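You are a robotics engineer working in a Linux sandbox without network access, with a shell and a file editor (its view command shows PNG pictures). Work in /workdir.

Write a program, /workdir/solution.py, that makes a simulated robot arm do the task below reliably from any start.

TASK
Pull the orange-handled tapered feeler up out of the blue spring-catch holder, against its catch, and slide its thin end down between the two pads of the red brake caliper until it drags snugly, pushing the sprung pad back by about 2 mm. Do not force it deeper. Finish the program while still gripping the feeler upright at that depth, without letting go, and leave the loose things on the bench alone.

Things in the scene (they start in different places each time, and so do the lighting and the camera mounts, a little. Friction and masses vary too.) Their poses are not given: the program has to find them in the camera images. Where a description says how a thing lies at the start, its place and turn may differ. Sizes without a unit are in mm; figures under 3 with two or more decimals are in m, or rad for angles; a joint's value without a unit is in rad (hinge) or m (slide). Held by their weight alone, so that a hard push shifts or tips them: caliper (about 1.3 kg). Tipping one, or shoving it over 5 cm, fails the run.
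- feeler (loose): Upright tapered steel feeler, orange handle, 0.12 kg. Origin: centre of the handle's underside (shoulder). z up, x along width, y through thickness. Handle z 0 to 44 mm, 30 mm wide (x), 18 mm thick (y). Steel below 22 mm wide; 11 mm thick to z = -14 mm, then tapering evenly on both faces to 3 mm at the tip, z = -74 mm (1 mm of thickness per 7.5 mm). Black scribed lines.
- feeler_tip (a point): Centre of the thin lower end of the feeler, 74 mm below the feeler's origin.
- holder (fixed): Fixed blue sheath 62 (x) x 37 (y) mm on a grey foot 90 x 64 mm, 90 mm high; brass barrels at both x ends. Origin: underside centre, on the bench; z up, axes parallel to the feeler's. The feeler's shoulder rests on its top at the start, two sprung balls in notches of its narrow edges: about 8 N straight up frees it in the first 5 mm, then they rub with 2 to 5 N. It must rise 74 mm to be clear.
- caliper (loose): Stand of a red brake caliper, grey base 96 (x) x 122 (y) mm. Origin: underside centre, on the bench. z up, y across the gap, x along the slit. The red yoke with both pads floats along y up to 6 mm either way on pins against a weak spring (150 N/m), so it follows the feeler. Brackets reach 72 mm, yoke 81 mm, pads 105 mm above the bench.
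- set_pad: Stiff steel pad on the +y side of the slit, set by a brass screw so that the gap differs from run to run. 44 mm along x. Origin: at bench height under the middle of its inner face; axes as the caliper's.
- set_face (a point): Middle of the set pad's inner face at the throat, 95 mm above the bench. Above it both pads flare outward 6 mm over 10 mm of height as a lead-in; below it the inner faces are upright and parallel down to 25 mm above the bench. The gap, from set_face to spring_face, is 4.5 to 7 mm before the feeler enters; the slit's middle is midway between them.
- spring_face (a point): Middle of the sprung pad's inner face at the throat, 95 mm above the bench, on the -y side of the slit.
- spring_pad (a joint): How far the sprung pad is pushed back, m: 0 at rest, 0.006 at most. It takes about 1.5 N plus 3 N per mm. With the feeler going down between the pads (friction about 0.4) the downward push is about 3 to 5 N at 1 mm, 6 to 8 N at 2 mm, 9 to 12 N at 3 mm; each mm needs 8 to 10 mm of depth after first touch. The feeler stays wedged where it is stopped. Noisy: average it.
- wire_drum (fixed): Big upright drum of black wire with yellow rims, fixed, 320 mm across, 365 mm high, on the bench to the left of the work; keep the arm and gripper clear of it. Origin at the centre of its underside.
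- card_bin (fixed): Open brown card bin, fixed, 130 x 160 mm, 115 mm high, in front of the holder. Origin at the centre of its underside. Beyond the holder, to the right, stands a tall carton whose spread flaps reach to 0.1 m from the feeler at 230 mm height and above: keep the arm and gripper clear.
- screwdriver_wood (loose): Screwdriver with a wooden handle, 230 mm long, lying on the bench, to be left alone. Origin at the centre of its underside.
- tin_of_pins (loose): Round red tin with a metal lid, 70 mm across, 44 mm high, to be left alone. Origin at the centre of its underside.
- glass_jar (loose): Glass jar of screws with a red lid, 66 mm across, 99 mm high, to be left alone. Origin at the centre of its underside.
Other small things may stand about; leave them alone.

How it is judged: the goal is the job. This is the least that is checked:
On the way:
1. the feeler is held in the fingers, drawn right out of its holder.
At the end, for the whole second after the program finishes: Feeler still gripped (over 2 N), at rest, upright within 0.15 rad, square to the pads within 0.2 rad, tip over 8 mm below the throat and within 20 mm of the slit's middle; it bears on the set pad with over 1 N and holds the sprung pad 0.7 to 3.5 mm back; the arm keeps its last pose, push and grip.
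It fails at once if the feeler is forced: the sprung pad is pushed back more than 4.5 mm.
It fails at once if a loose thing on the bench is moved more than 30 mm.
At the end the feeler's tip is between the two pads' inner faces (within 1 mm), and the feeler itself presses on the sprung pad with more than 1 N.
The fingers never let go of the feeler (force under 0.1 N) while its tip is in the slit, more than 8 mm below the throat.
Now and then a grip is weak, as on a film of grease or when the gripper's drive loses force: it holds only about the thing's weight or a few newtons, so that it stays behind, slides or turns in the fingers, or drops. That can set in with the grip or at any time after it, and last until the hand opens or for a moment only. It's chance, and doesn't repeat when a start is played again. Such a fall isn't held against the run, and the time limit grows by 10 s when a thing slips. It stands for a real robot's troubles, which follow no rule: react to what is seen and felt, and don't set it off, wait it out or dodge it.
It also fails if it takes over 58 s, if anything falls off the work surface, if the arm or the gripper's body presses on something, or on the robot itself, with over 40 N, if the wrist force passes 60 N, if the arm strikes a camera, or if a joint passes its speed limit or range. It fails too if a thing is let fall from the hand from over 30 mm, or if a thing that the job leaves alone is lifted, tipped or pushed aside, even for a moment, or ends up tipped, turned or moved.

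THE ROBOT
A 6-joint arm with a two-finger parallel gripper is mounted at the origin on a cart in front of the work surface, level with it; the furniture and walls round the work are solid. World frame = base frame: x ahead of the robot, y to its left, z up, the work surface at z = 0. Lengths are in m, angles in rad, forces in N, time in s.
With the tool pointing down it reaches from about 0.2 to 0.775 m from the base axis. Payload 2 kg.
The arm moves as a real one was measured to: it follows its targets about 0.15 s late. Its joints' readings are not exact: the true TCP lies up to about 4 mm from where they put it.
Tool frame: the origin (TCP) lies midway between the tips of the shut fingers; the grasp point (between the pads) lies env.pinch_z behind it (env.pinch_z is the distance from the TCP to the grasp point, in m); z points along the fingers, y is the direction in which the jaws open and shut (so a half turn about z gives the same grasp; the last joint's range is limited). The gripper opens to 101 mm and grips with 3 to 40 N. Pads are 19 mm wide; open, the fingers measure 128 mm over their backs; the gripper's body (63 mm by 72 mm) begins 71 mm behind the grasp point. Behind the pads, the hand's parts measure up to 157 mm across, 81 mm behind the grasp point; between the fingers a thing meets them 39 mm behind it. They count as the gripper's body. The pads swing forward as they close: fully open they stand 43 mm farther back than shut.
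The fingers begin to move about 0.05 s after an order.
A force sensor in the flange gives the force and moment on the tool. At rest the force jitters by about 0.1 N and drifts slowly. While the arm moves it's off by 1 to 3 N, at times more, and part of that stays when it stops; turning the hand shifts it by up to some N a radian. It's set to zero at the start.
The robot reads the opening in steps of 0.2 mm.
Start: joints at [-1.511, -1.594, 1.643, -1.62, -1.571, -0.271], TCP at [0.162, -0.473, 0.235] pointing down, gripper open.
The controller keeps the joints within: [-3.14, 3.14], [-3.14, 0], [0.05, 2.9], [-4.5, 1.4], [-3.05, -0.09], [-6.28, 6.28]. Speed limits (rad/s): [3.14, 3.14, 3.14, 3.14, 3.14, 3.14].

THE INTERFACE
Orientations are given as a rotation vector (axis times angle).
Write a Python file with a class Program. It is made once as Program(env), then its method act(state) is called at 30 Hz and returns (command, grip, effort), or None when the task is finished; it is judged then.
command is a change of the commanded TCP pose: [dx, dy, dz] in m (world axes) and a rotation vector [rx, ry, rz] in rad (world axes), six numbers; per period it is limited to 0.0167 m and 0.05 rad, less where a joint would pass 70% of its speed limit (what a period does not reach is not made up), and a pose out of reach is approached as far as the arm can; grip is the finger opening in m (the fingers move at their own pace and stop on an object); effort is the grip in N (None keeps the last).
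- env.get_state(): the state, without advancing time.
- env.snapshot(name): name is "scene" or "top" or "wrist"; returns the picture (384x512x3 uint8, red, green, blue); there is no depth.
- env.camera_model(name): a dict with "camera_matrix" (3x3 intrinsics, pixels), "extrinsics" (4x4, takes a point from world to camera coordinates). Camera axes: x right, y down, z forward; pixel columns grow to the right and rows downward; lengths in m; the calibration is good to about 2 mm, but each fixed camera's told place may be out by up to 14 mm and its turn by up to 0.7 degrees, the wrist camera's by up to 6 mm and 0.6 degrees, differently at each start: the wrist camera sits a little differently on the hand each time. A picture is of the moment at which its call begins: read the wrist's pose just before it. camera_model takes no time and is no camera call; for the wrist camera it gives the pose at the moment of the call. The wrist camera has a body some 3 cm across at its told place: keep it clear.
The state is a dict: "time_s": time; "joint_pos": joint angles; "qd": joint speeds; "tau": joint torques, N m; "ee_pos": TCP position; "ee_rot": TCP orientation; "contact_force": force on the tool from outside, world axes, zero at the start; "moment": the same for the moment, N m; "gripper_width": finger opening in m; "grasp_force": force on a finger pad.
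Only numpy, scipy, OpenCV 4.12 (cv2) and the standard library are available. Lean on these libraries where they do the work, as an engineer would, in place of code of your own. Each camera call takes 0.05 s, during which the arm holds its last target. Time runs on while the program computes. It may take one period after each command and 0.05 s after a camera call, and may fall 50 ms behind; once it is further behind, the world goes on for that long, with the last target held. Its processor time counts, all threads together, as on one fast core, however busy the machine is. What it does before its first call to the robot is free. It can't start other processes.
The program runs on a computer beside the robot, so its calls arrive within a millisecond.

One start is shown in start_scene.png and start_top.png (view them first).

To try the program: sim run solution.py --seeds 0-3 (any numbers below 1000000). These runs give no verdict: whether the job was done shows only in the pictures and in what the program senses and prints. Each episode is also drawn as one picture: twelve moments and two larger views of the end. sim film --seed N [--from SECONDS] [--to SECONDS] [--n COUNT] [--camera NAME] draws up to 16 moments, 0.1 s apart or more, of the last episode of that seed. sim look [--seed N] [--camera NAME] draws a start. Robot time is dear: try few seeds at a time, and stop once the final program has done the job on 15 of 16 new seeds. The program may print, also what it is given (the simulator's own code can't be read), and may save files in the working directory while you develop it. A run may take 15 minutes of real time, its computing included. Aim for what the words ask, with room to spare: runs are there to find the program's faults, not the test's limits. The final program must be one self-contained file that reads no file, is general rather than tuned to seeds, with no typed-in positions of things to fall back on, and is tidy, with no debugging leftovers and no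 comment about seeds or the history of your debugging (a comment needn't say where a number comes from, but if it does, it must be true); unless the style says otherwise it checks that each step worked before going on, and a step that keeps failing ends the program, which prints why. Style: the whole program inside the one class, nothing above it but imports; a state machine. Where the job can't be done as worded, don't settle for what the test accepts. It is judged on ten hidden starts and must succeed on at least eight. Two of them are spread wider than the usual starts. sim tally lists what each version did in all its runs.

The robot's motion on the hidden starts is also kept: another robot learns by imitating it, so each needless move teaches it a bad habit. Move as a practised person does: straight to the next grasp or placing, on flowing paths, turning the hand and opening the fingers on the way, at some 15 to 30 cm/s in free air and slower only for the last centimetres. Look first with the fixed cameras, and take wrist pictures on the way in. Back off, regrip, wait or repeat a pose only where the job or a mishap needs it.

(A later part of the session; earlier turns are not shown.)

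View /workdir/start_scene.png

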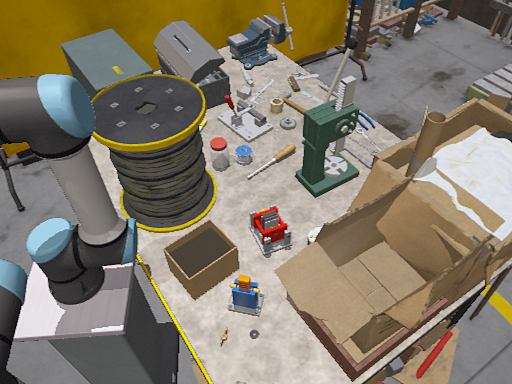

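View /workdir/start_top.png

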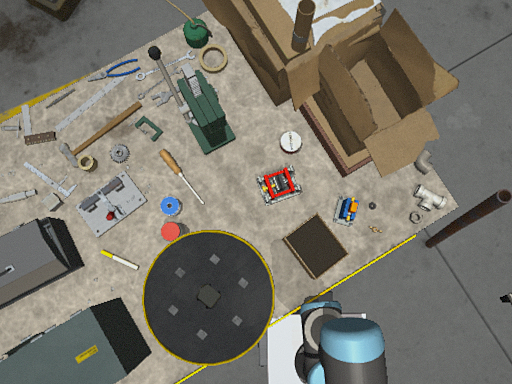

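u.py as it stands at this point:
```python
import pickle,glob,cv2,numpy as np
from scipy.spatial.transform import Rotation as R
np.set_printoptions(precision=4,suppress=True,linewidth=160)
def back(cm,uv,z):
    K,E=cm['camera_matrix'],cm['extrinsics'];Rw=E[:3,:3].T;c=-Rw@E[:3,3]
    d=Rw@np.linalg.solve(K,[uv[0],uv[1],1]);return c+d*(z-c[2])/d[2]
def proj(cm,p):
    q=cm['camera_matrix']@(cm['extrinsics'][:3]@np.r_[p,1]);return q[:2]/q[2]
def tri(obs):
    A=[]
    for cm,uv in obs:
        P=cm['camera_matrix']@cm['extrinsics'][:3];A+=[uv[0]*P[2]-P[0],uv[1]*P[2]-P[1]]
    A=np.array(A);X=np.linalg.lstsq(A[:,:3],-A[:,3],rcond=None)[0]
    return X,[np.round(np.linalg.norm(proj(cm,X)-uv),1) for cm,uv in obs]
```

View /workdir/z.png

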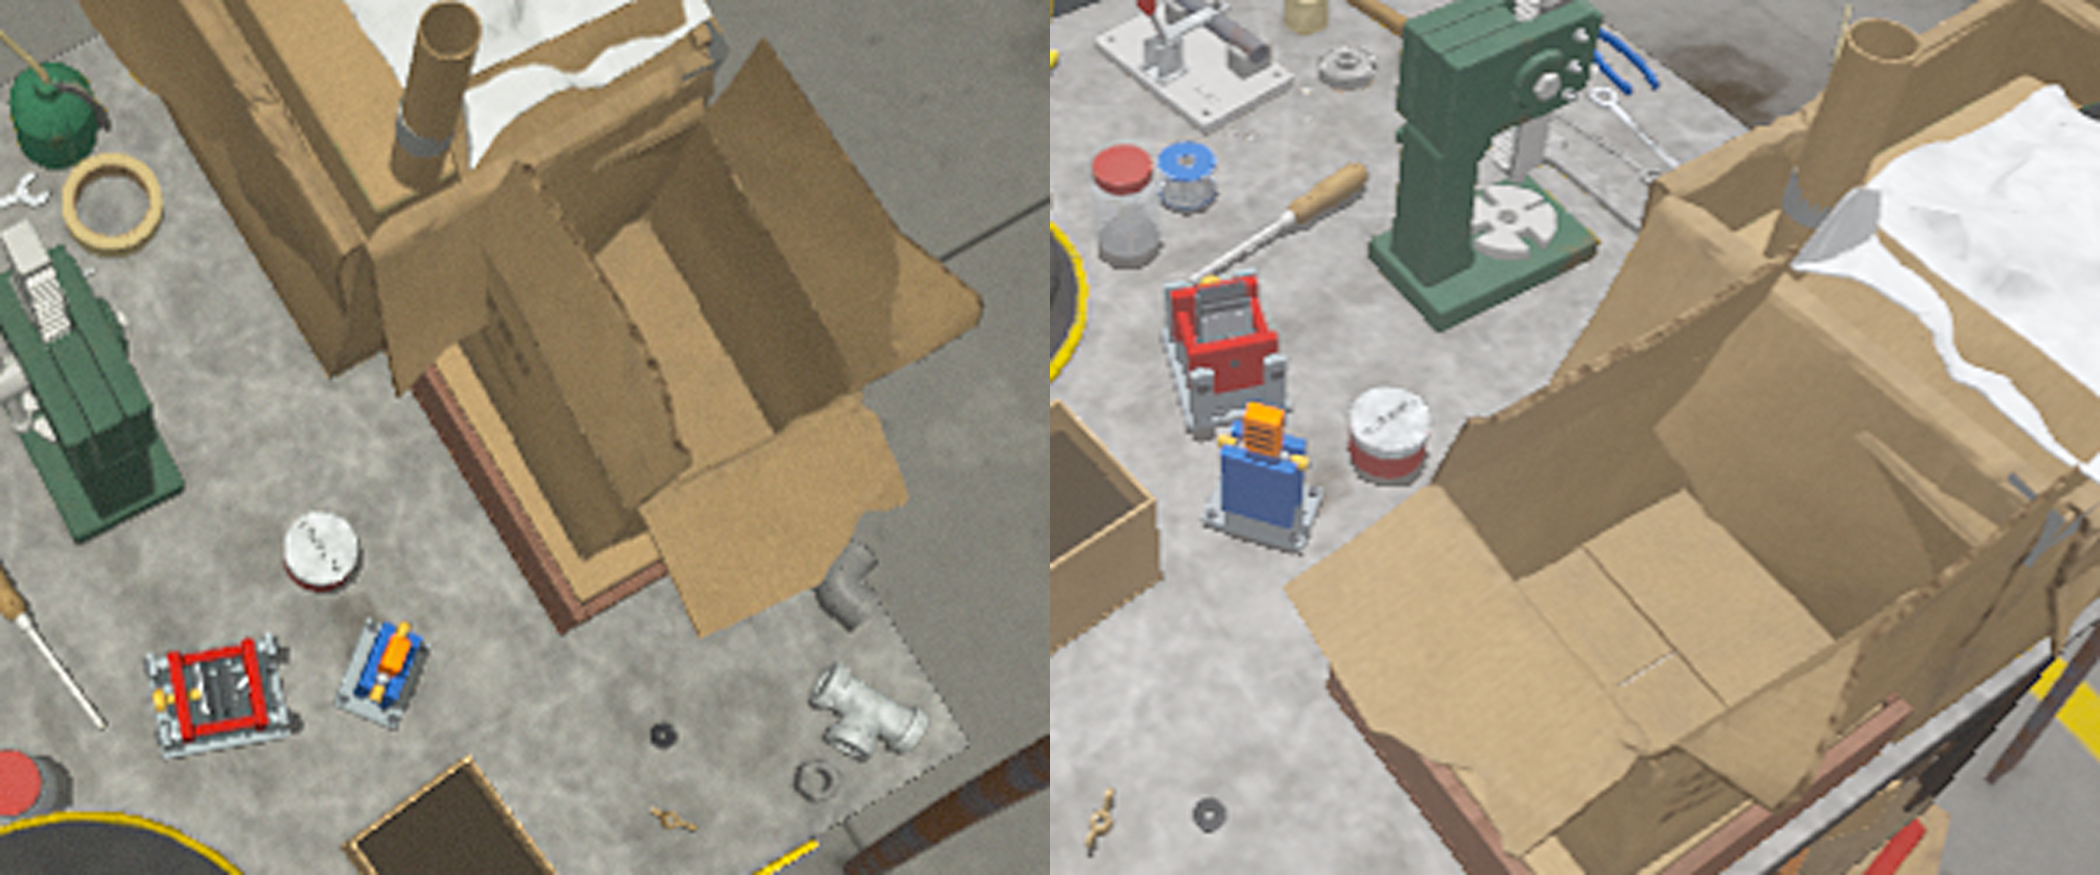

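```bash
cd /workdir; python3 -c "
from u import *
d=pickle.load(open(sorted(glob.glob('data/p_*'))[0],'rb'))
T=lambda x,y:(d['top'][1],np.array([x/3.5+190,y/3.5])-.36)
S=lambda x,y:(d['scene'][1],np.array([(x-1050)/3.5+212,y/3.5+100])-.36)
for n,a,b in [('front flap corner',(700,637),(1284,587)),('hinge',(640,508),(1437,485)),('side flap top near',(688,460),(1468,420)),('side flap top far',(525,165),(1795,265)),('far flap tip',(398,396),(1550,385)),('far flap',(370,245),(1660,195)),('front flap r',(908,497),(1515,855)),('tube',(450,30),(1880,40)),('press',(95,445),(1445,70)),('press',(155,410),(1445,70)),('handle',(397,652),(1265,410))]:
    print(n,*tri([T(*a),S(*b)]))
"
```

```text
front flap corner [ 0.5491 -0.1591  0.2574] [np.float64(0.9), np.float64(1.3)]
hinge [ 0.6481 -0.1083  0.2851] [np.float64(0.3), np.float64(0.4)]
side flap top near [ 0.6599 -0.1216  0.3683] [np.float64(1.4), np.float64(2.0)]
side flap top far [ 0.888  -0.0101  0.3668] [np.float64(1.4), np.float64(1.8)]
far flap tip [0.7754 0.0644 0.1672] [np.float64(1.0), np.float64(1.3)]
far flap [0.8404 0.1028 0.3276] [np.float64(2.1), np.float64(2.5)]
front flap r [ 0.6627 -0.3333  0.2504] [np.float64(1.2), np.float64(2.0)]
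tube [0.9284 0.0621 0.485 ] [np.float64(0.7), np.float64(0.9)]
press [0.7115 0.3171 0.275 ] [np.float64(2.8), np.float64(2.9)]
press [0.7134 0.2677 0.3177] [np.float64(1.8), np.float64(2.0)]
handle [0.5542 0.0675 0.1517] [np.float64(0.9), np.float64(1.1)]
```

```bash
cd /workdir; cat > probe2.py <<'E'
import numpy as np, cv2, pickle, time, os
from scipy.spatial.transform import Rotation as R
def back(cm,uv,z):
    K,E=cm['camera_matrix'],cm['extrinsics'];Rw=E[:3,:3].T;c=-Rw@E[:3,3]
    d=Rw@np.linalg.solve(K,[uv[0],uv[1],1]);return c+d*(z-c[2])/d[2]
class Program:
    def __init__(s, env):
        s.env=env; s.log=[]; s.pics=[]
        s.g=s.run()
    def snap(s,n):
        st=s.env.get_state(); cm=s.env.camera_model(n); im=s.env.snapshot(n); s.pics.append((n,im,cm,st)); return im,cm
    def move(s,pts,yaw,T,w):
        P=np.array([s.p]+pts); y0=s.yaw; n=int(T*30)
        for i in range(1,n+1):
            u=i/n; u=u**3*(10-15*u+6*u*u); Q=P
            while len(Q)>1: Q=Q[:-1]*(1-u)+Q[1:]*u
            y=y0+(yaw-y0)*u
            c=np.r_[Q[0]-s.p,0,0,y-s.yaw]; s.p=Q[0]; s.yaw=y
            yield c,w,20
        for i in range(10): yield np.zeros(6),w,20
        s.snap('wrist')
    def run(s):
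        st=s.env.get_state(); s.p=st['ee_pos'].copy(); M=R.from_rotvec(st['ee_rot']).as_matrix(); s.yaw=np.arctan2(M[1,0],M[0,0])
        s.snap('scene'); s.snap('wrist'); im,cm=s.snap('top')
        h=cv2.cvtColor(im,cv2.COLOR_RGB2HSV)
        m=((h[...,0]>8)&(h[...,0]<20)&(h[...,1]>190)&(h[...,2]>150)).astype(np.uint8)
        n,l,a,c=cv2.connectedComponentsWithStats(m);i=1+a[1:,4].argmax();p=back(cm,c[i],.13)
        m=(((h[...,0]<5)|(h[...,0]>175))&(h[...,1]>180)&(h[...,2]>80)).astype(np.uint8);m[:,:215]=0
        n,l,a,c=cv2.connectedComponentsWithStats(cv2.dilate(m,np.ones((3,3))));i=1+a[1:,4].argmax();q=back(cm,c[i],.08)
        print(p,q)
        yield from s.move([[.35,-.2,.28],[p[0]-.08,p[1],.25]],-np.pi,3.2,.05)
        yield from s.move([[p[0],p[1],.21]],-np.pi,1,.05)
        yield from s.move([[p[0],p[1],.16]],-np.pi,.8,.05)
        s.snap('scene'); s.snap('top')
        yield from s.move([[p[0],p[1],.22],[q[0],q[1]-.06,.22]],-np.pi,1.3,.018)
        yield from s.move([[q[0],q[1],.20]],-np.pi,.8,.018)
        yield from s.move([[q[0],q[1],.14]],-np.pi,.8,.018)
        yield from s.move([[q[0],q[1],.15]],-np.pi*.5-.3,2,.018)
        pickle.dump((s.pics,s.log),open('data/q_%d.pkl'%(time.time()*1000),'wb'))
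    def act(s,st):
        s.log.append((st,s.p.copy() if hasattr(s,'p') else None))
        return next(s.g,None)
E
sim run probe2.py --seeds 7-7; ls pics; python3 -c "
from u import *
P,L=pickle.load(open(sorted(glob.glob('data/q_*'))[-1],'rb'))
ims=[p[1][...,::-1] for p in P[3:]]
cv2.imwrite('z.png',cv2.resize(np.vstack([np.hstack(ims[i:i+3]) for i in range(0,9,3)]),None,fx=1.3,fy=1.3))
for st,p in L[1::6]: print(round(st['time_s'],2),st['ee_pos'],st['ee_pos']-p,st['contact_force'],st['gripper_width'])
"
```

View /workdir/z.png

```text
seed 7: ran (14.13 s)
  peaks (forces smoothed over 0.04 s; joint_speed as a share of its limit): {'wrist_N': 0.62, 'joint_speed': 0.69}
  printed:
    [0.59628302 0.13541424 0.13      ] [0.52143379 0.26698035 0.08      ]
seed 7 drawn, picture: /workdir/pics/film_14_7.png
1 run
film_14_7.png
0.18 [ 0.1624 -0.4729  0.235 ] [-0. -0. -0.] [ 0.0433  0.0582 -0.1367] 0.100868
0.38 [ 0.1626 -0.4726  0.235 ] [-0.0011 -0.0016 -0.0003] [-0.1846 -0.0975  0.0089] 0.086673
0.58 [ 0.1652 -0.4687  0.2356] [-0.0047 -0.0068 -0.0011] [-0.2519 -0.7314  0.0963] 0.058783999999999996
0.78 [ 0.1736 -0.4566  0.2375] [-0.0099 -0.0147 -0.0023] [-0.8378 -0.875  -0.5536] 0.049933
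0.98 [ 0.1895 -0.4331  0.2411] [-0.0157 -0.0237 -0.0033] [-0.2149 -1.0537 -0.0295] 0.049933
1.18 [ 0.2137 -0.3971  0.2459] [-0.0209 -0.0329 -0.0038] [-0.179  -1.6697 -0.1045] 0.049933
1.38 [ 0.2453 -0.3489  0.2513] [-0.0251 -0.0411 -0.0036] [-0.5294 -2.0809 -1.1833] 0.049933
1.58 [ 0.2825 -0.2902  0.2562] [-0.0276 -0.0475 -0.0029] [-0.006  -3.0881  0.8147] 0.049933
1.78 [ 0.3231 -0.2238  0.2599] [-0.0285 -0.0513 -0.0016] [-0.0935 -3.5874  0.4021] 0.049933
1.98 [ 0.3642 -0.1535  0.2617] [-0.0278 -0.0522 -0.0002] [ 1.3231 -2.173  -0.8062] 0.049933
2.18 [ 0.4035 -0.0833  0.2617] [-0.0255 -0.0497  0.0012] [-0.6305 -3.0798 -1.1822] 0.049933
2.38 [ 0.4387 -0.0179  0.26  ] [-0.0218 -0.0438  0.0021] [ 0.2353 -1.7858 -0.3894] 0.049933
2.58 [0.4681 0.0386 0.2573] [-0.0172 -0.035   0.0023] [-1.0128 -2.6824  0.9104] 0.049933
2.78 [0.4904 0.0828 0.2543] [-0.012  -0.0246  0.0019] [-0.9411 -1.8803  0.2972] 0.049933
2.98 [0.5052 0.1128 0.2519] [-0.0069 -0.0142  0.0012] [-1.6599 -2.6958  0.6593] 0.049933
3.18 [0.5131 0.129  0.2505] [-0.0027 -0.0055  0.0004] [-0.5538 -2.9552 -0.1777] 0.049933
3.38 [0.5159 0.1346 0.25  ] [-0.0004 -0.0008  0.    ] [-1.5231 -3.2389  0.3444] 0.049933
3.58 [0.5162 0.1354 0.25  ] [-0.     -0.0001 -0.    ] [-1.5086 -2.8549 -0.0045] 0.049933
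3.83 [0.5163 0.1354 0.25  ] [-0.0007  0.      0.0003] [-1.8768 -3.1265 -0.3654] 0.049933
4.03 [0.5199 0.1354 0.2483] [-0.0094  0.      0.0048] [-1.3699 -2.3869  0.1453] 0.049933
4.23 [0.5371 0.1354 0.2399] [-0.0192  0.      0.0099] [-1.9923 -2.566   0.42  ] 0.049933
4.43 [0.5645 0.1354 0.2261] [-0.0188  0.      0.0096] [-0.4964 -2.3607  0.3619] 0.049933
4.63 [0.587  0.1354 0.2145] [-0.0086 -0.      0.0042] [-1.5324 -2.0242 -0.1395] 0.049933
4.83 [0.5953 0.1354 0.2104] [-0.001  -0.      0.0004] [-1.6362 -2.4508  0.6996] 0.049933
5.03 [0.5962 0.1354 0.21  ] [-0.0001 -0.      0.    ] [-1.5701 -2.6963  0.5068] 0.049933
5.28 [0.5963 0.1354 0.2097] [0.    0.    0.003] [-1.8306 -2.584   0.8431] 0.049933
5.48 [0.5964 0.1354 0.202 ] [0.0001 0.     0.0131] [-1.327  -2.3997  0.2438] 0.049933
5.68 [0.5964 0.1354 0.1823] [0.0001 0.     0.0147] [-0.7853 -2.9427 -0.0177] 0.049933
5.88 [0.5962 0.1354 0.165 ] [-0.0001 -0.      0.005 ] [-0.962  -2.4452  0.1632] 0.049933
6.08 [0.5962 0.1354 0.1604] [-0.     -0.      0.0004] [-1.2438 -2.8331  0.2397] 0.049933
6.43 [0.5963 0.1354 0.16  ] [ 0. -0. -0.] [-1.4202 -2.5746  0.5283] 0.049933
6.63 [0.5962 0.1354 0.1608] [ 0.0001 -0.0001 -0.0042] [-0.8952 -2.4047  0.8106] 0.028055999999999998
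6.83 [0.5955 0.1361 0.1698] [ 0.0025 -0.0025 -0.0128] [-0.9942 -2.9087 -1.1076] 0.018036
7.03 [0.5896 0.1418 0.1887] [ 0.0103 -0.0098 -0.0148] [-1.7501 -2.2165 -0.1421] 0.018036
7.23 [0.5723 0.1585 0.2074] [ 0.0183 -0.0172 -0.0089] [-1.6141 -3.1354  0.8165] 0.018036
7.43 [0.5471 0.1828 0.2173] [ 0.0166 -0.0155 -0.0025] [-0.9549 -3.0758  0.3317] 0.018036
7.63 [0.5278 0.2011 0.2198] [ 0.0061 -0.0057 -0.0002] [-0.8265 -2.2106 -0.1443] 0.018036
7.83 [0.522  0.2065 0.2201] [ 0.0006 -0.0005  0.0001] [-1.0466 -2.3224 -0.1246] 0.018036
8.03 [0.5215 0.207  0.22  ] [ 0. -0.  0.] [-0.8337 -2.9325  0.027 ] 0.018036
8.28 [0.5215 0.2078 0.2197] [ 0.     -0.0054  0.0018] [-0.862  -3.3874  0.0942] 0.018036
8.48 [0.5216 0.2199 0.2157] [ 0.0001 -0.0171  0.0057] [-1.1558 -3.2461 -0.0427] 0.018036
8.68 [0.5216 0.2444 0.2075] [ 0.0001 -0.0163  0.0055] [-1.3965 -2.5382 -0.5608] 0.018036
8.88 [0.5214 0.2627 0.2014] [-0.     -0.0043  0.0014] [-0.9223 -2.8164 -0.1374] 0.018036
9.08 [0.5214 0.2667 0.2001] [-0.     -0.0003  0.0001] [-1.2488 -2.0819  0.0728] 0.018036
9.33 [0.5214 0.267  0.2   ] [ 0.     -0.      0.0003] [-1.3783 -2.6403 -0.1901] 0.018036
9.53 [0.5215 0.267  0.1971] [0.0001 0.     0.0097] [-1.3266 -1.8612  0.7307] 0.018036
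9.73 [0.5216 0.267  0.1796] [0.0002 0.0001 0.0188] [-1.5939 -2.912  -0.0833] 0.018036
9.93 [0.5215 0.267  0.1547] [0.     0.     0.0125] [-0.8479 -3.3377 -0.2535] 0.018036
10.13 [0.5214 0.267  0.1419] [-0.0001 -0.      0.0019] [-1.2087 -2.098  -0.3215] 0.018036
10.33 [0.5214 0.267  0.1401] [-0.     -0.      0.0001] [-1.4211 -2.2125 -0.1591] 0.018036
10.58 [0.5214 0.267  0.14  ] [ 0.  0. -0.] [-1.4926 -2.2378 -0.0818] 0.018036
10.78 [0.5214 0.267  0.1401] [-0.      0.     -0.0003] [-1.6536 -2.6942  0.2385] 0.018036
10.98 [0.5214 0.267  0.1406] [-0.     -0.     -0.0006] [-0.7609 -2.0424  0.1455] 0.018036
11.18 [0.5214 0.267  0.1416] [-0.     0.    -0.001] [-1.3926 -2.5021  0.1903] 0.018036
11.38 [0.5214 0.267  0.1431] [-0.      0.     -0.0013] [-0.4658 -2.6514 -0.6624] 0.018036
11.58 [0.5214 0.267  0.1449] [ 0.      0.     -0.0013] [-0.3051 -2.4616 -0.1661] 0.018036
11.78 [0.5214 0.267  0.1467] [ 0.      0.     -0.0012] [-0.2553 -2.1582 -1.1898] 0.018036
11.98 [0.5214 0.267  0.1483] [ 0.      0.     -0.0009] [ 0.6121 -1.3097 -0.4488] 0.018036
12.18 [0.5214 0.267  0.1493] [ 0.      0.     -0.0005] [ 0.283  -1.355  -0.4736] 0.018036
12.38 [0.5214 0.267  0.1499] [ 0.      0.     -0.0001] [-0.2577 -0.9139 -0.1433] 0.018036
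12.58 [0.5214 0.267  0.15  ] [ 0.  0. -0.] [-0.2708 -1.1059 -0.5991] 0.018036
12.78 [0.5214 0.267  0.15  ] [ 0. -0.  0.] [ 0.1569 -0.5971 -0.2707] 0.018036
```

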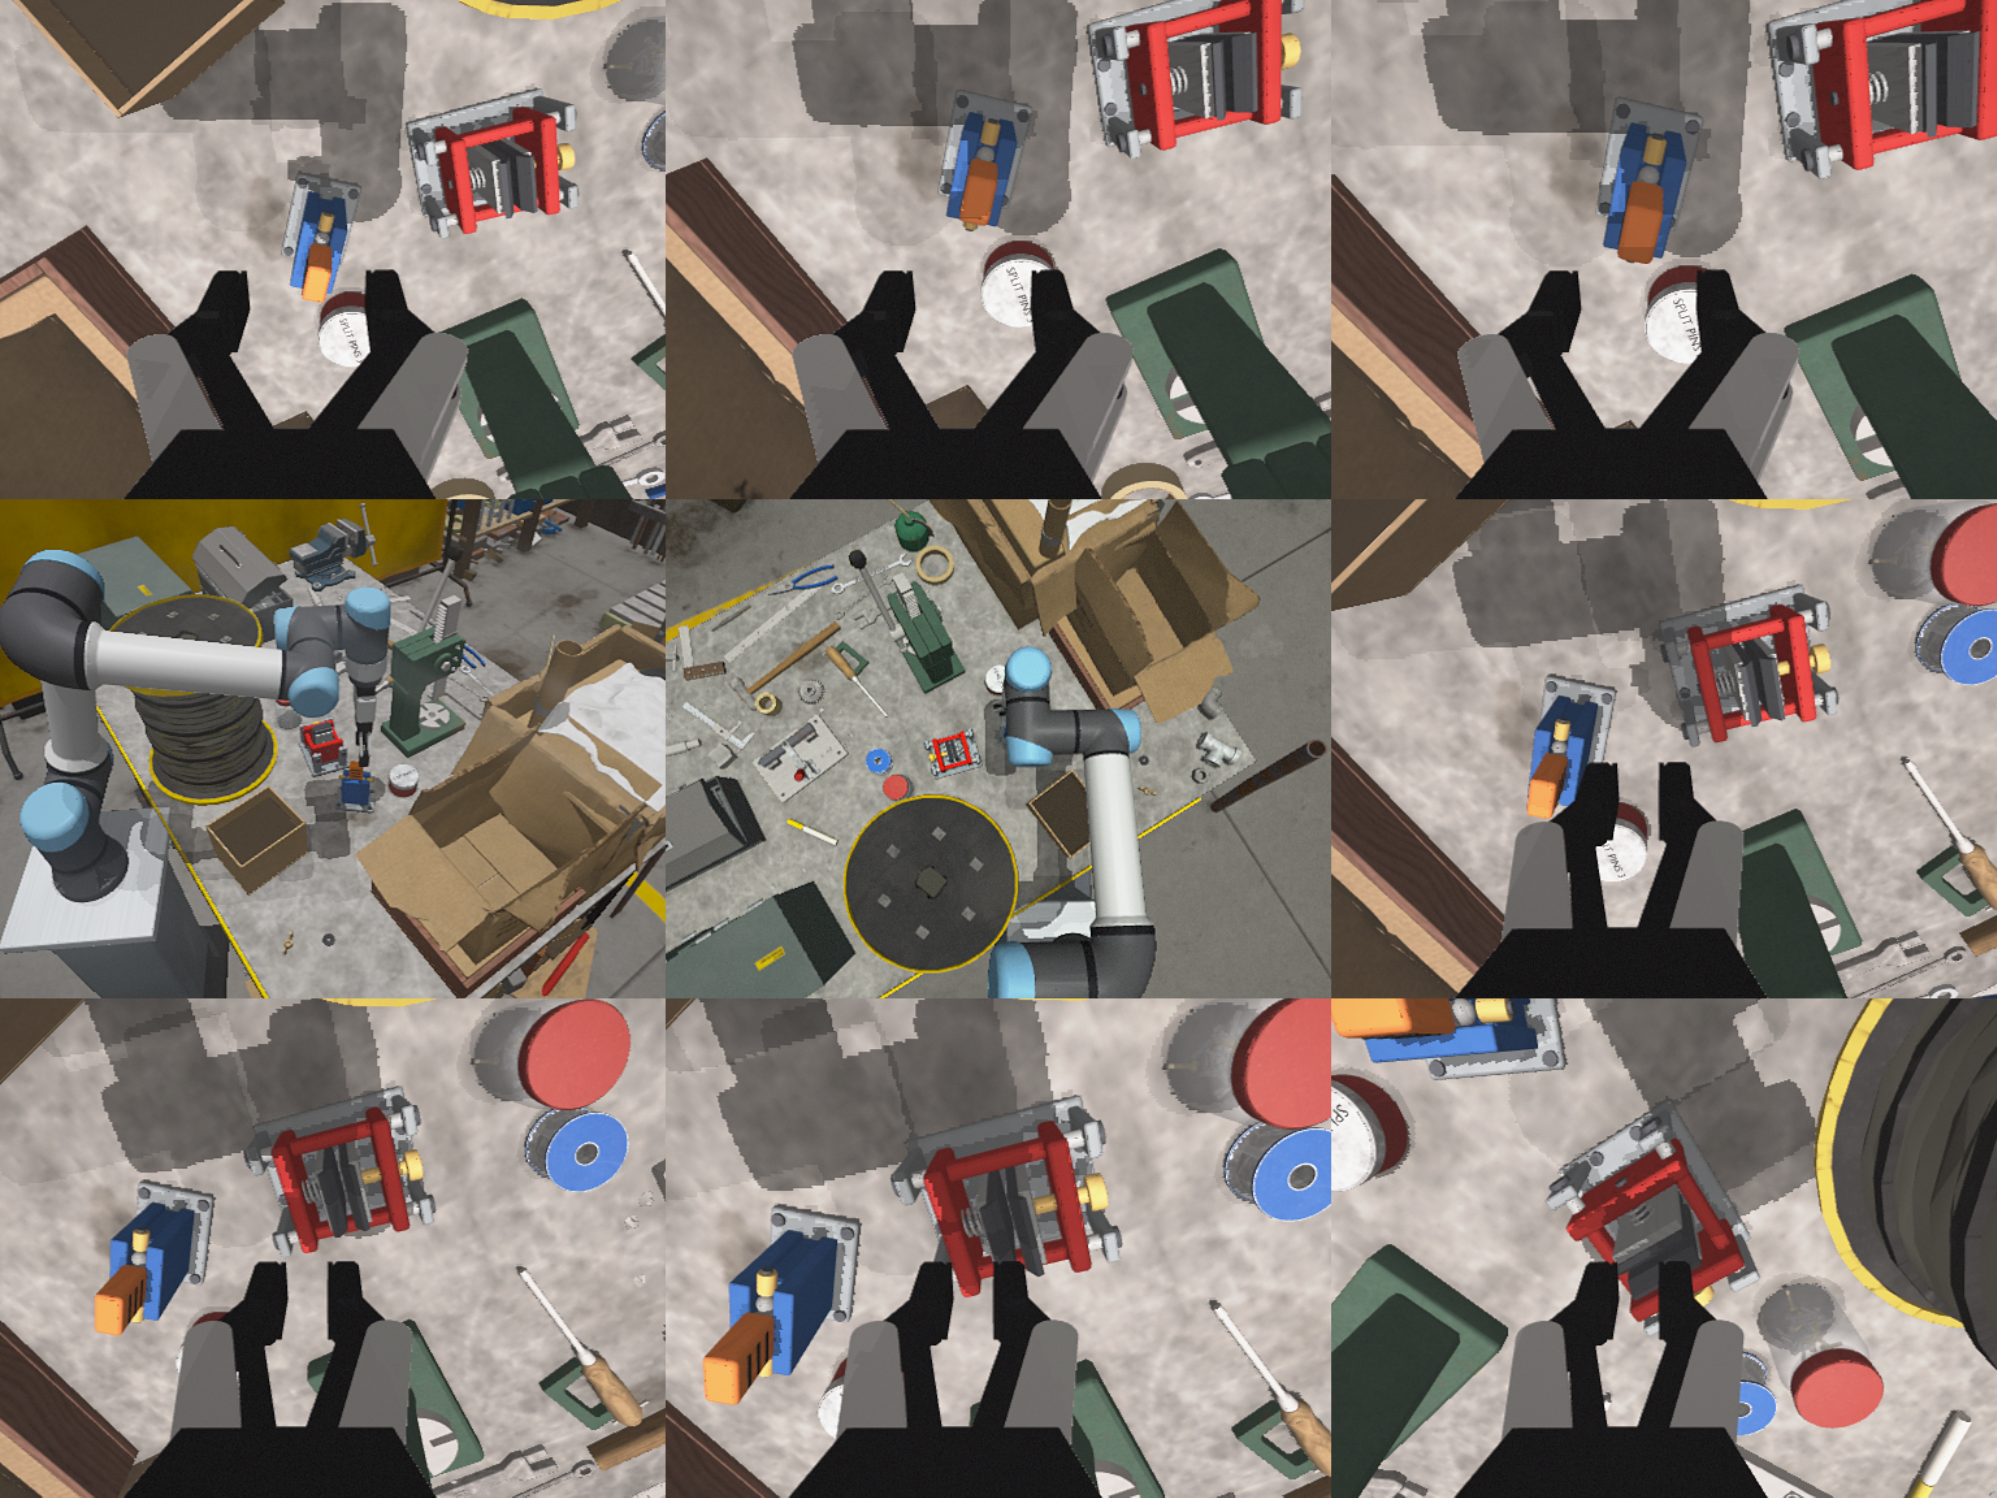

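```bash
cd /workdir; python3 -c "
from u import *
P,L=pickle.load(open(sorted(glob.glob('data/q_*'))[-1],'rb'))
def crop(i,x,y,w=170,f=6): return cv2.resize(P[i][1][y:y+w,x:x+w,::-1],None,fx=f,fy=f,interpolation=cv2.INTER_CUBIC)
cv2.imwrite('z.png',np.vstack([np.hstack([crop(3,300,40),crop(8,220,50)]),np.hstack([crop(9,180,50),crop(10,180,70)])]))
cv2.imwrite('z2.png',np.vstack([np.hstack([crop(1,60,200),crop(1,300,200)]),np.hstack([crop(5,160,60),crop(3,160,120)])]))
"
```

View /workdir/z.png

View /workdir/z2.png

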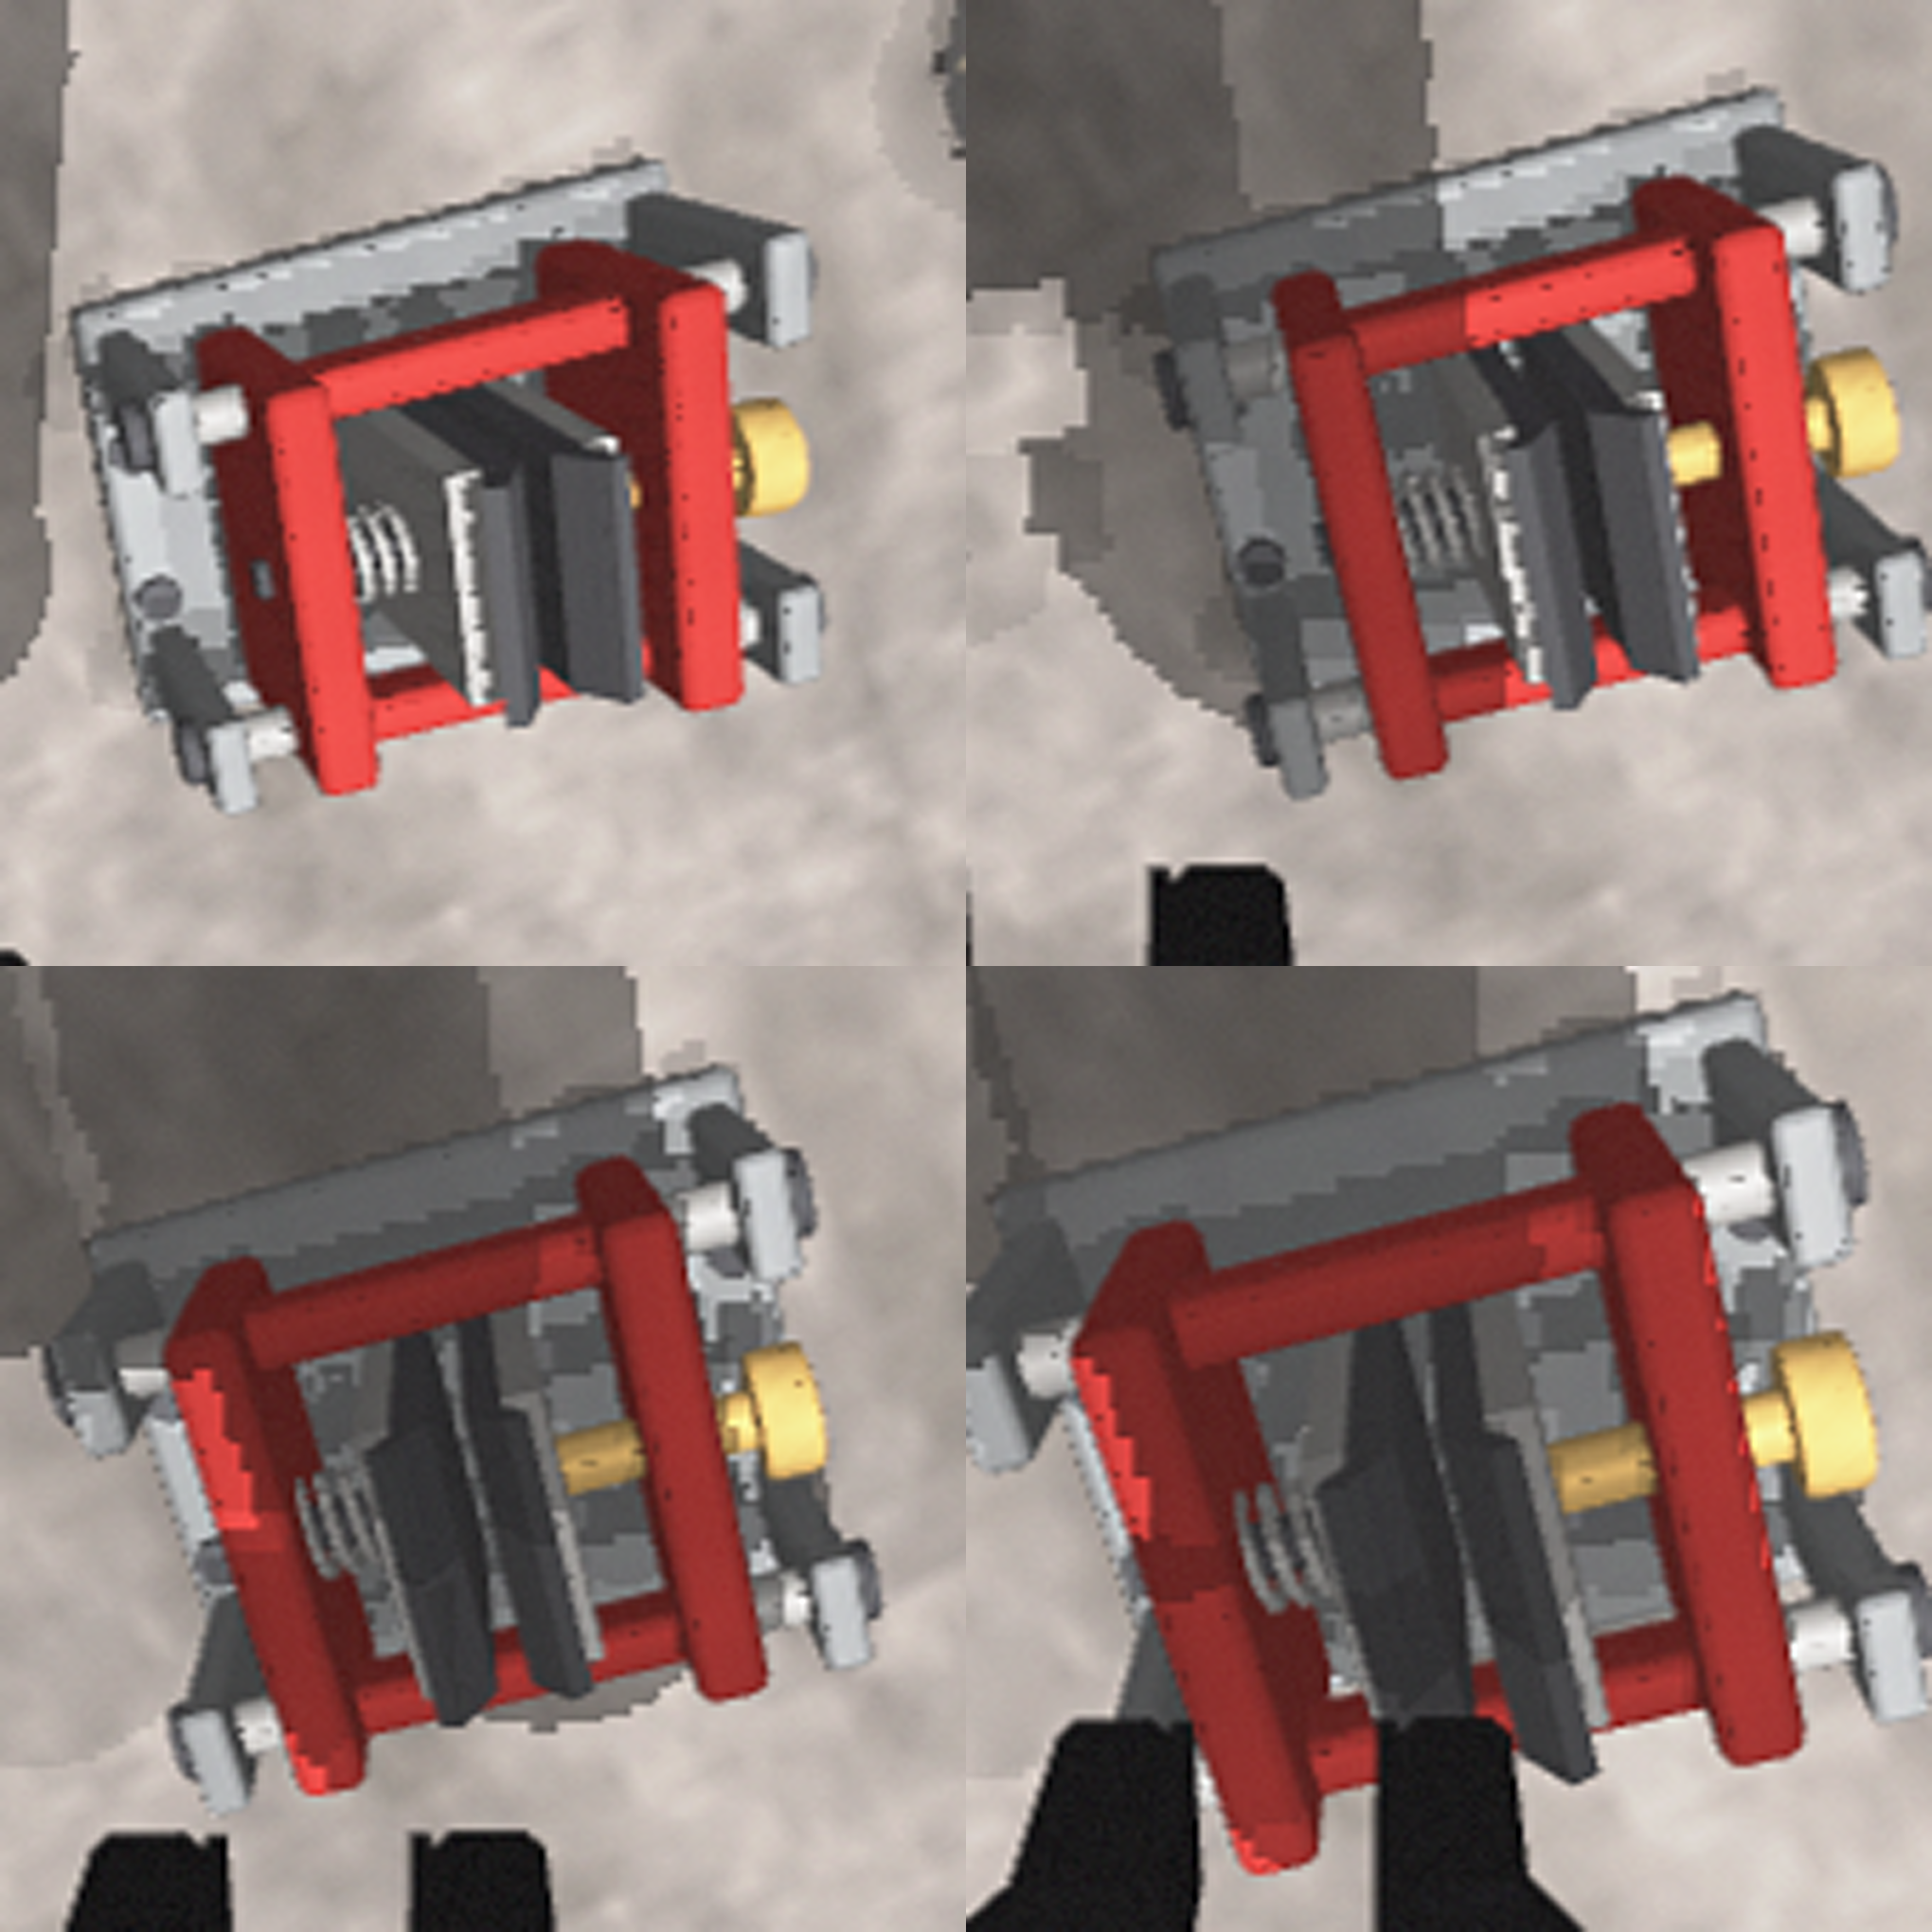

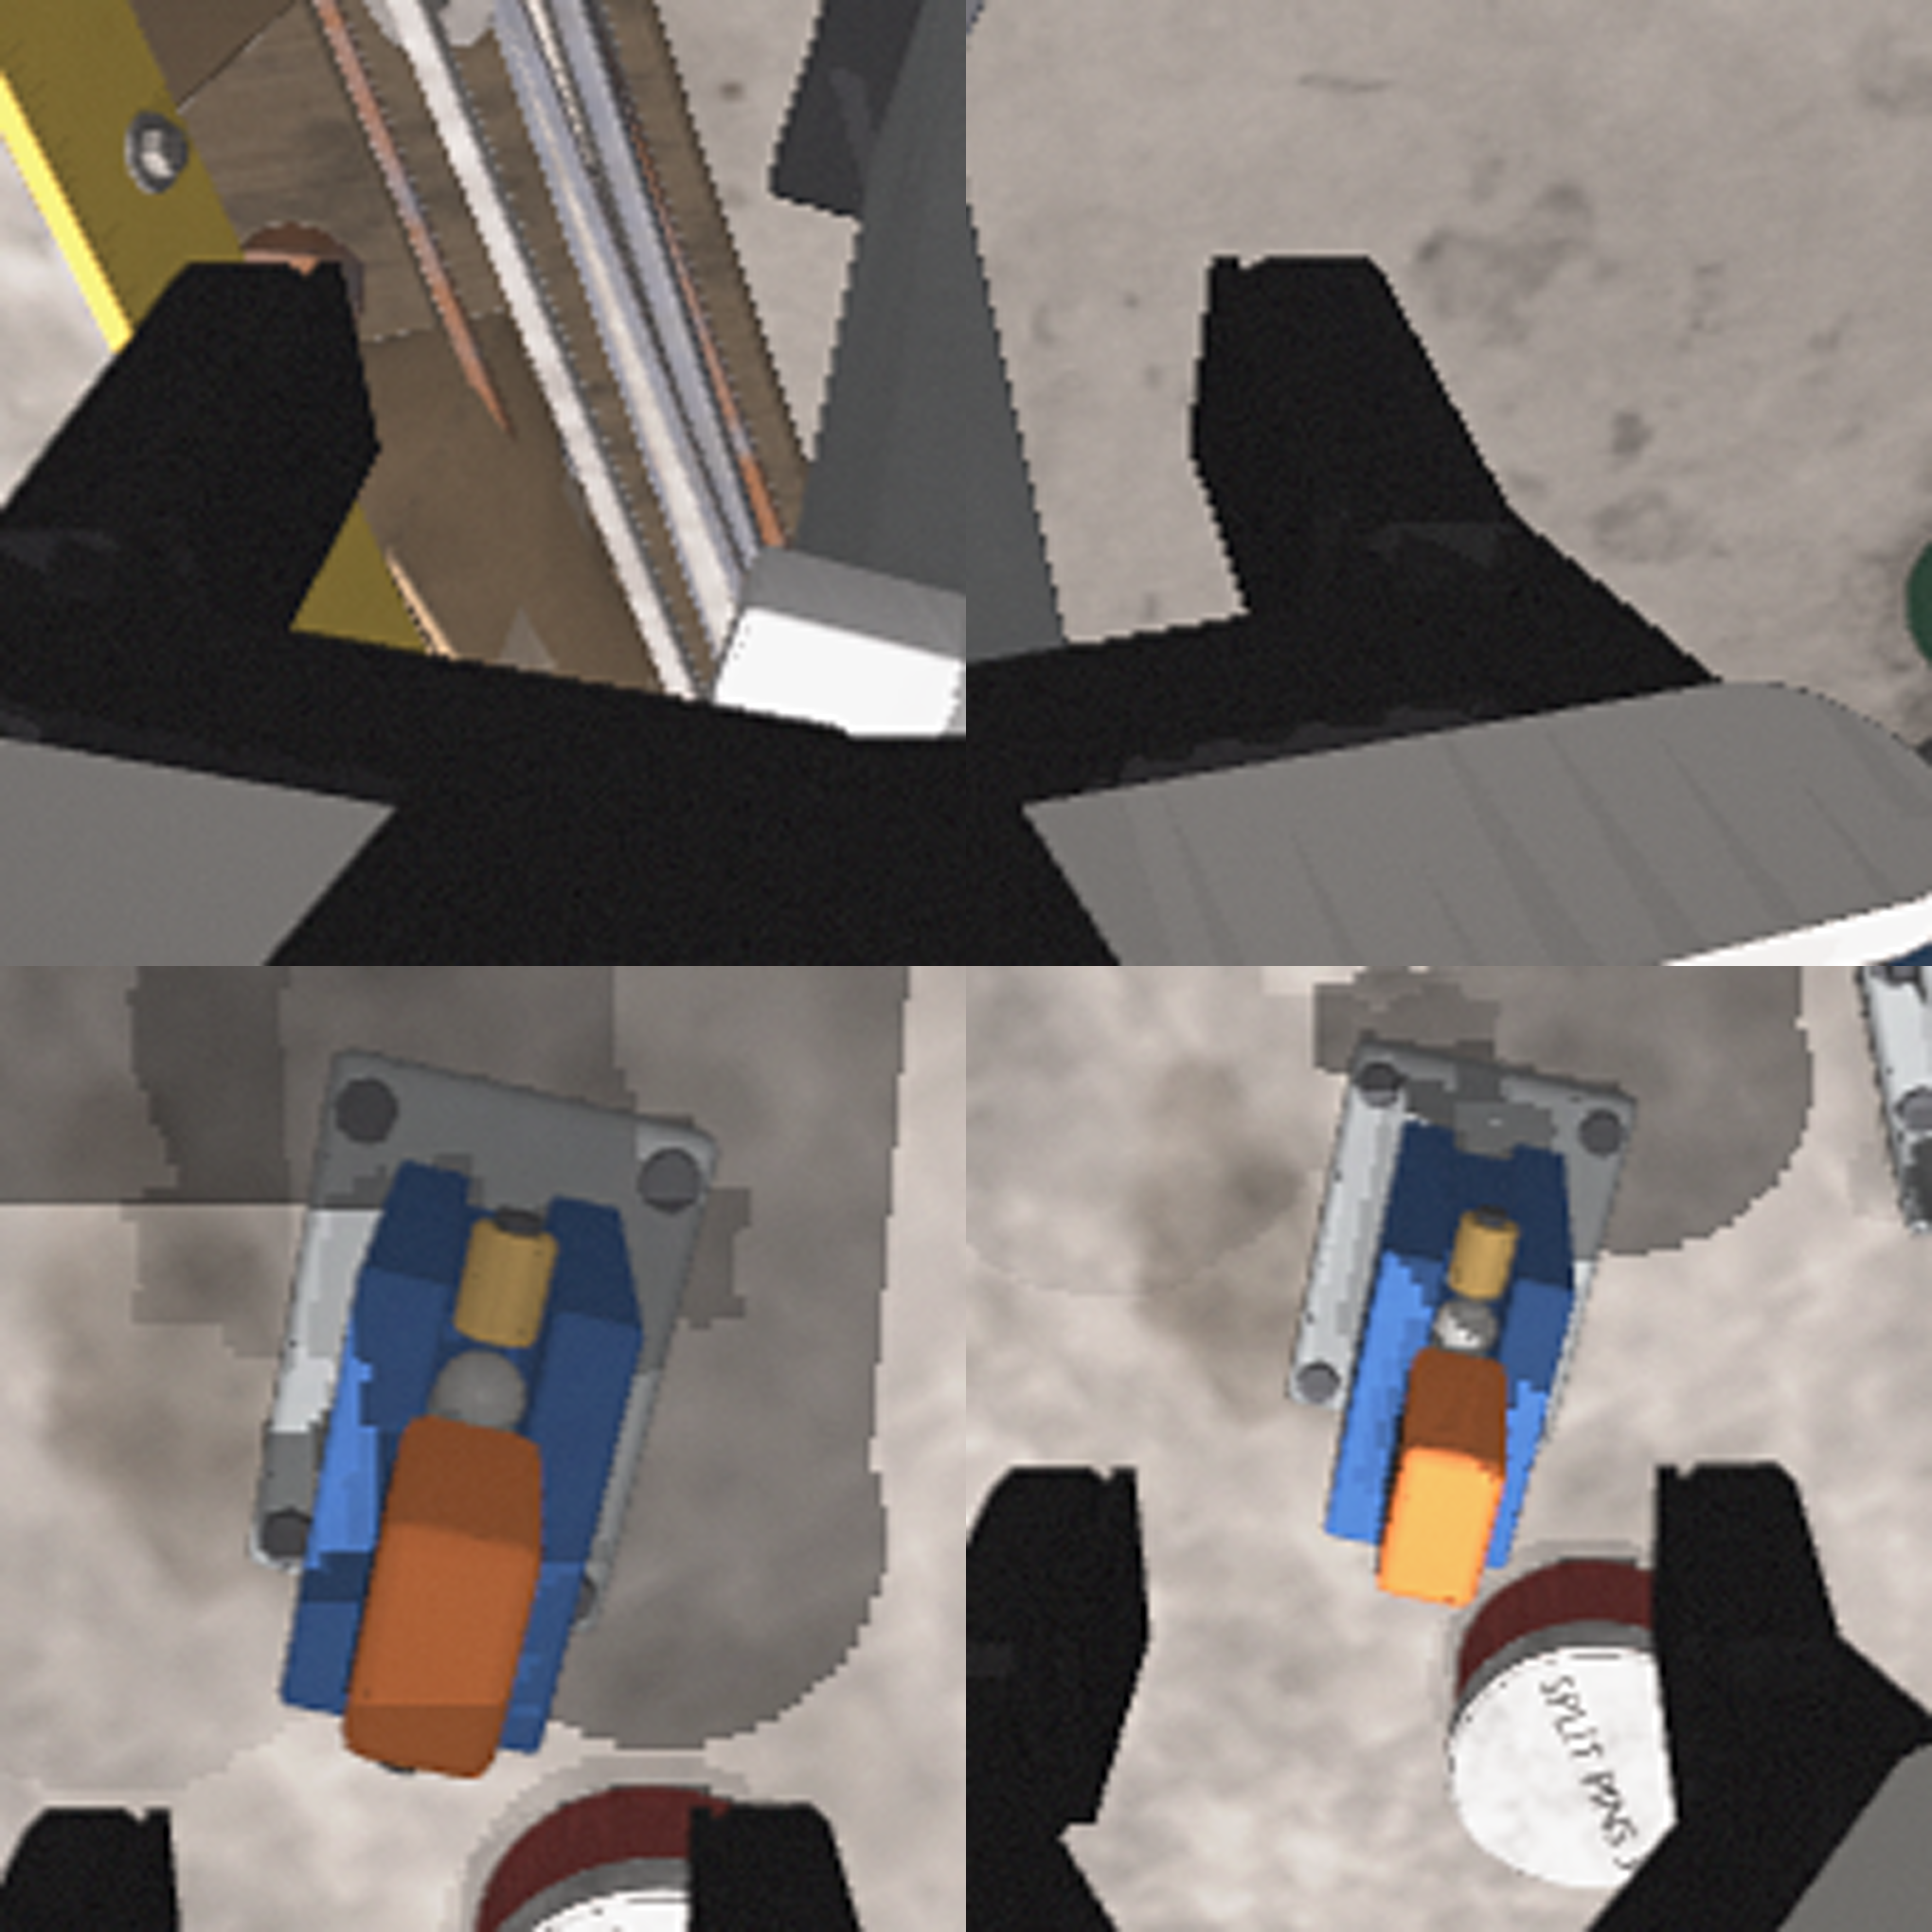

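```bash
cd /workdir; cat > c.py <<'E'
from u import *
from scipy.optimize import least_squares
def TT(st):
    T=np.eye(4);T[:3,:3]=R.from_rotvec(st['ee_rot']).as_matrix();T[:3,3]=st['ee_pos'];return T
def tips(im,cm,st,zt):
    M=cm['extrinsics']@TT(st);K=cm['camera_matrix'];out=[]
    g=im.max(2)
    for s in(1,-1):
        p=K@(M[:3]@[.0095,s*st['gripper_width']/2,zt,1]);u,v=p[:2]/p[2]
        u0,v0=int(u)-30,int(v)-25
        m=(g[v0:v0+60,u0:u0+60]<50).astype(np.uint8)
        m=cv2.morphologyEx(m,cv2.MORPH_OPEN,np.ones((3,3)))
        n,l,a,c=cv2.connectedComponentsWithStats(m);i=1+a[1:,4].argmax();m=l==i
        top=np.argmax(m.sum(1)>=8)
        xs=np.nonzero(m[top+3])[0]
        out.append([u0+(xs.min()-.5 if s>0 else xs.max()+.5),v0+top-.5,u,v,xs.max()-xs.min()])
    return np.array(out),M,K
if __name__=='__main__':
  A=[]
  for f in sorted(glob.glob('data/p_*')):
    d=pickle.load(open(f,'rb'));o,M,K=tips(*d['wrist'],d['state'],-.043)
    def r(t):
        X=np.array([[.0095,s*d['state']['gripper_width']/2,-.043] for s in(1,-1)])-t
        q=(X@M[:3,:3].T+M[:3,3])@K.T;return (q[:,:2]/q[:,2:]-o[:,:2]).ravel()
    s=least_squares(r,np.zeros(3));A.append(s.x);print(o.ravel().round(1),s.x*1e3,s.fun.round(1),d['wrist'][0][int(o[0,1])+10,int(o[0,0])+8])
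  print(np.mean(A,0)*1e3,np.std(A,0)*1e3)
  P,L=pickle.load(open(sorted(glob.glob('data/q_*'))[-1],'rb'))
  for n,im,cm,st in P:
    if n=='wrist':
        w=st['gripper_width']
        o,M,K=tips(im,cm,st,-.043 if w>.1 else -.005);print(w,o.ravel().round(1))
E
python3 c.py
```

```text
[349.5 251.5 344.7 240.7  23.  127.5 252.5 124.9 241.   29. ] [ 3.6485 -1.7639  3.5185] [ 0.   0.4 -0.  -0.4] [26 27 27]
[346.5 252.5 344.6 240.7  26.  128.5 250.5 124.9 241.   29. ] [ 5.1426 -1.1826  1.0808] [-0.  -1.1  0.   1.1] [30 27 29]
Traceback (most recent call last):
  File "/workdir/c.py", line 21, in <module>
    d=pickle.load(open(f,'rb'));o,M,K=tips(*d['wrist'],d['state'],-.043)
                                      ~~~~^^^^^^^^^^^^^^^^^^^^^^^^^^^^^^
  File "/workdir/c.py", line 13, in tips
    n,l,a,c=cv2.connectedComponentsWithStats(m);i=1+a[1:,4].argmax();m=l==i
                                                    ~~~~~~~~~~~~~~^^
ValueError: attempt to get argmax of an empty sequence
```

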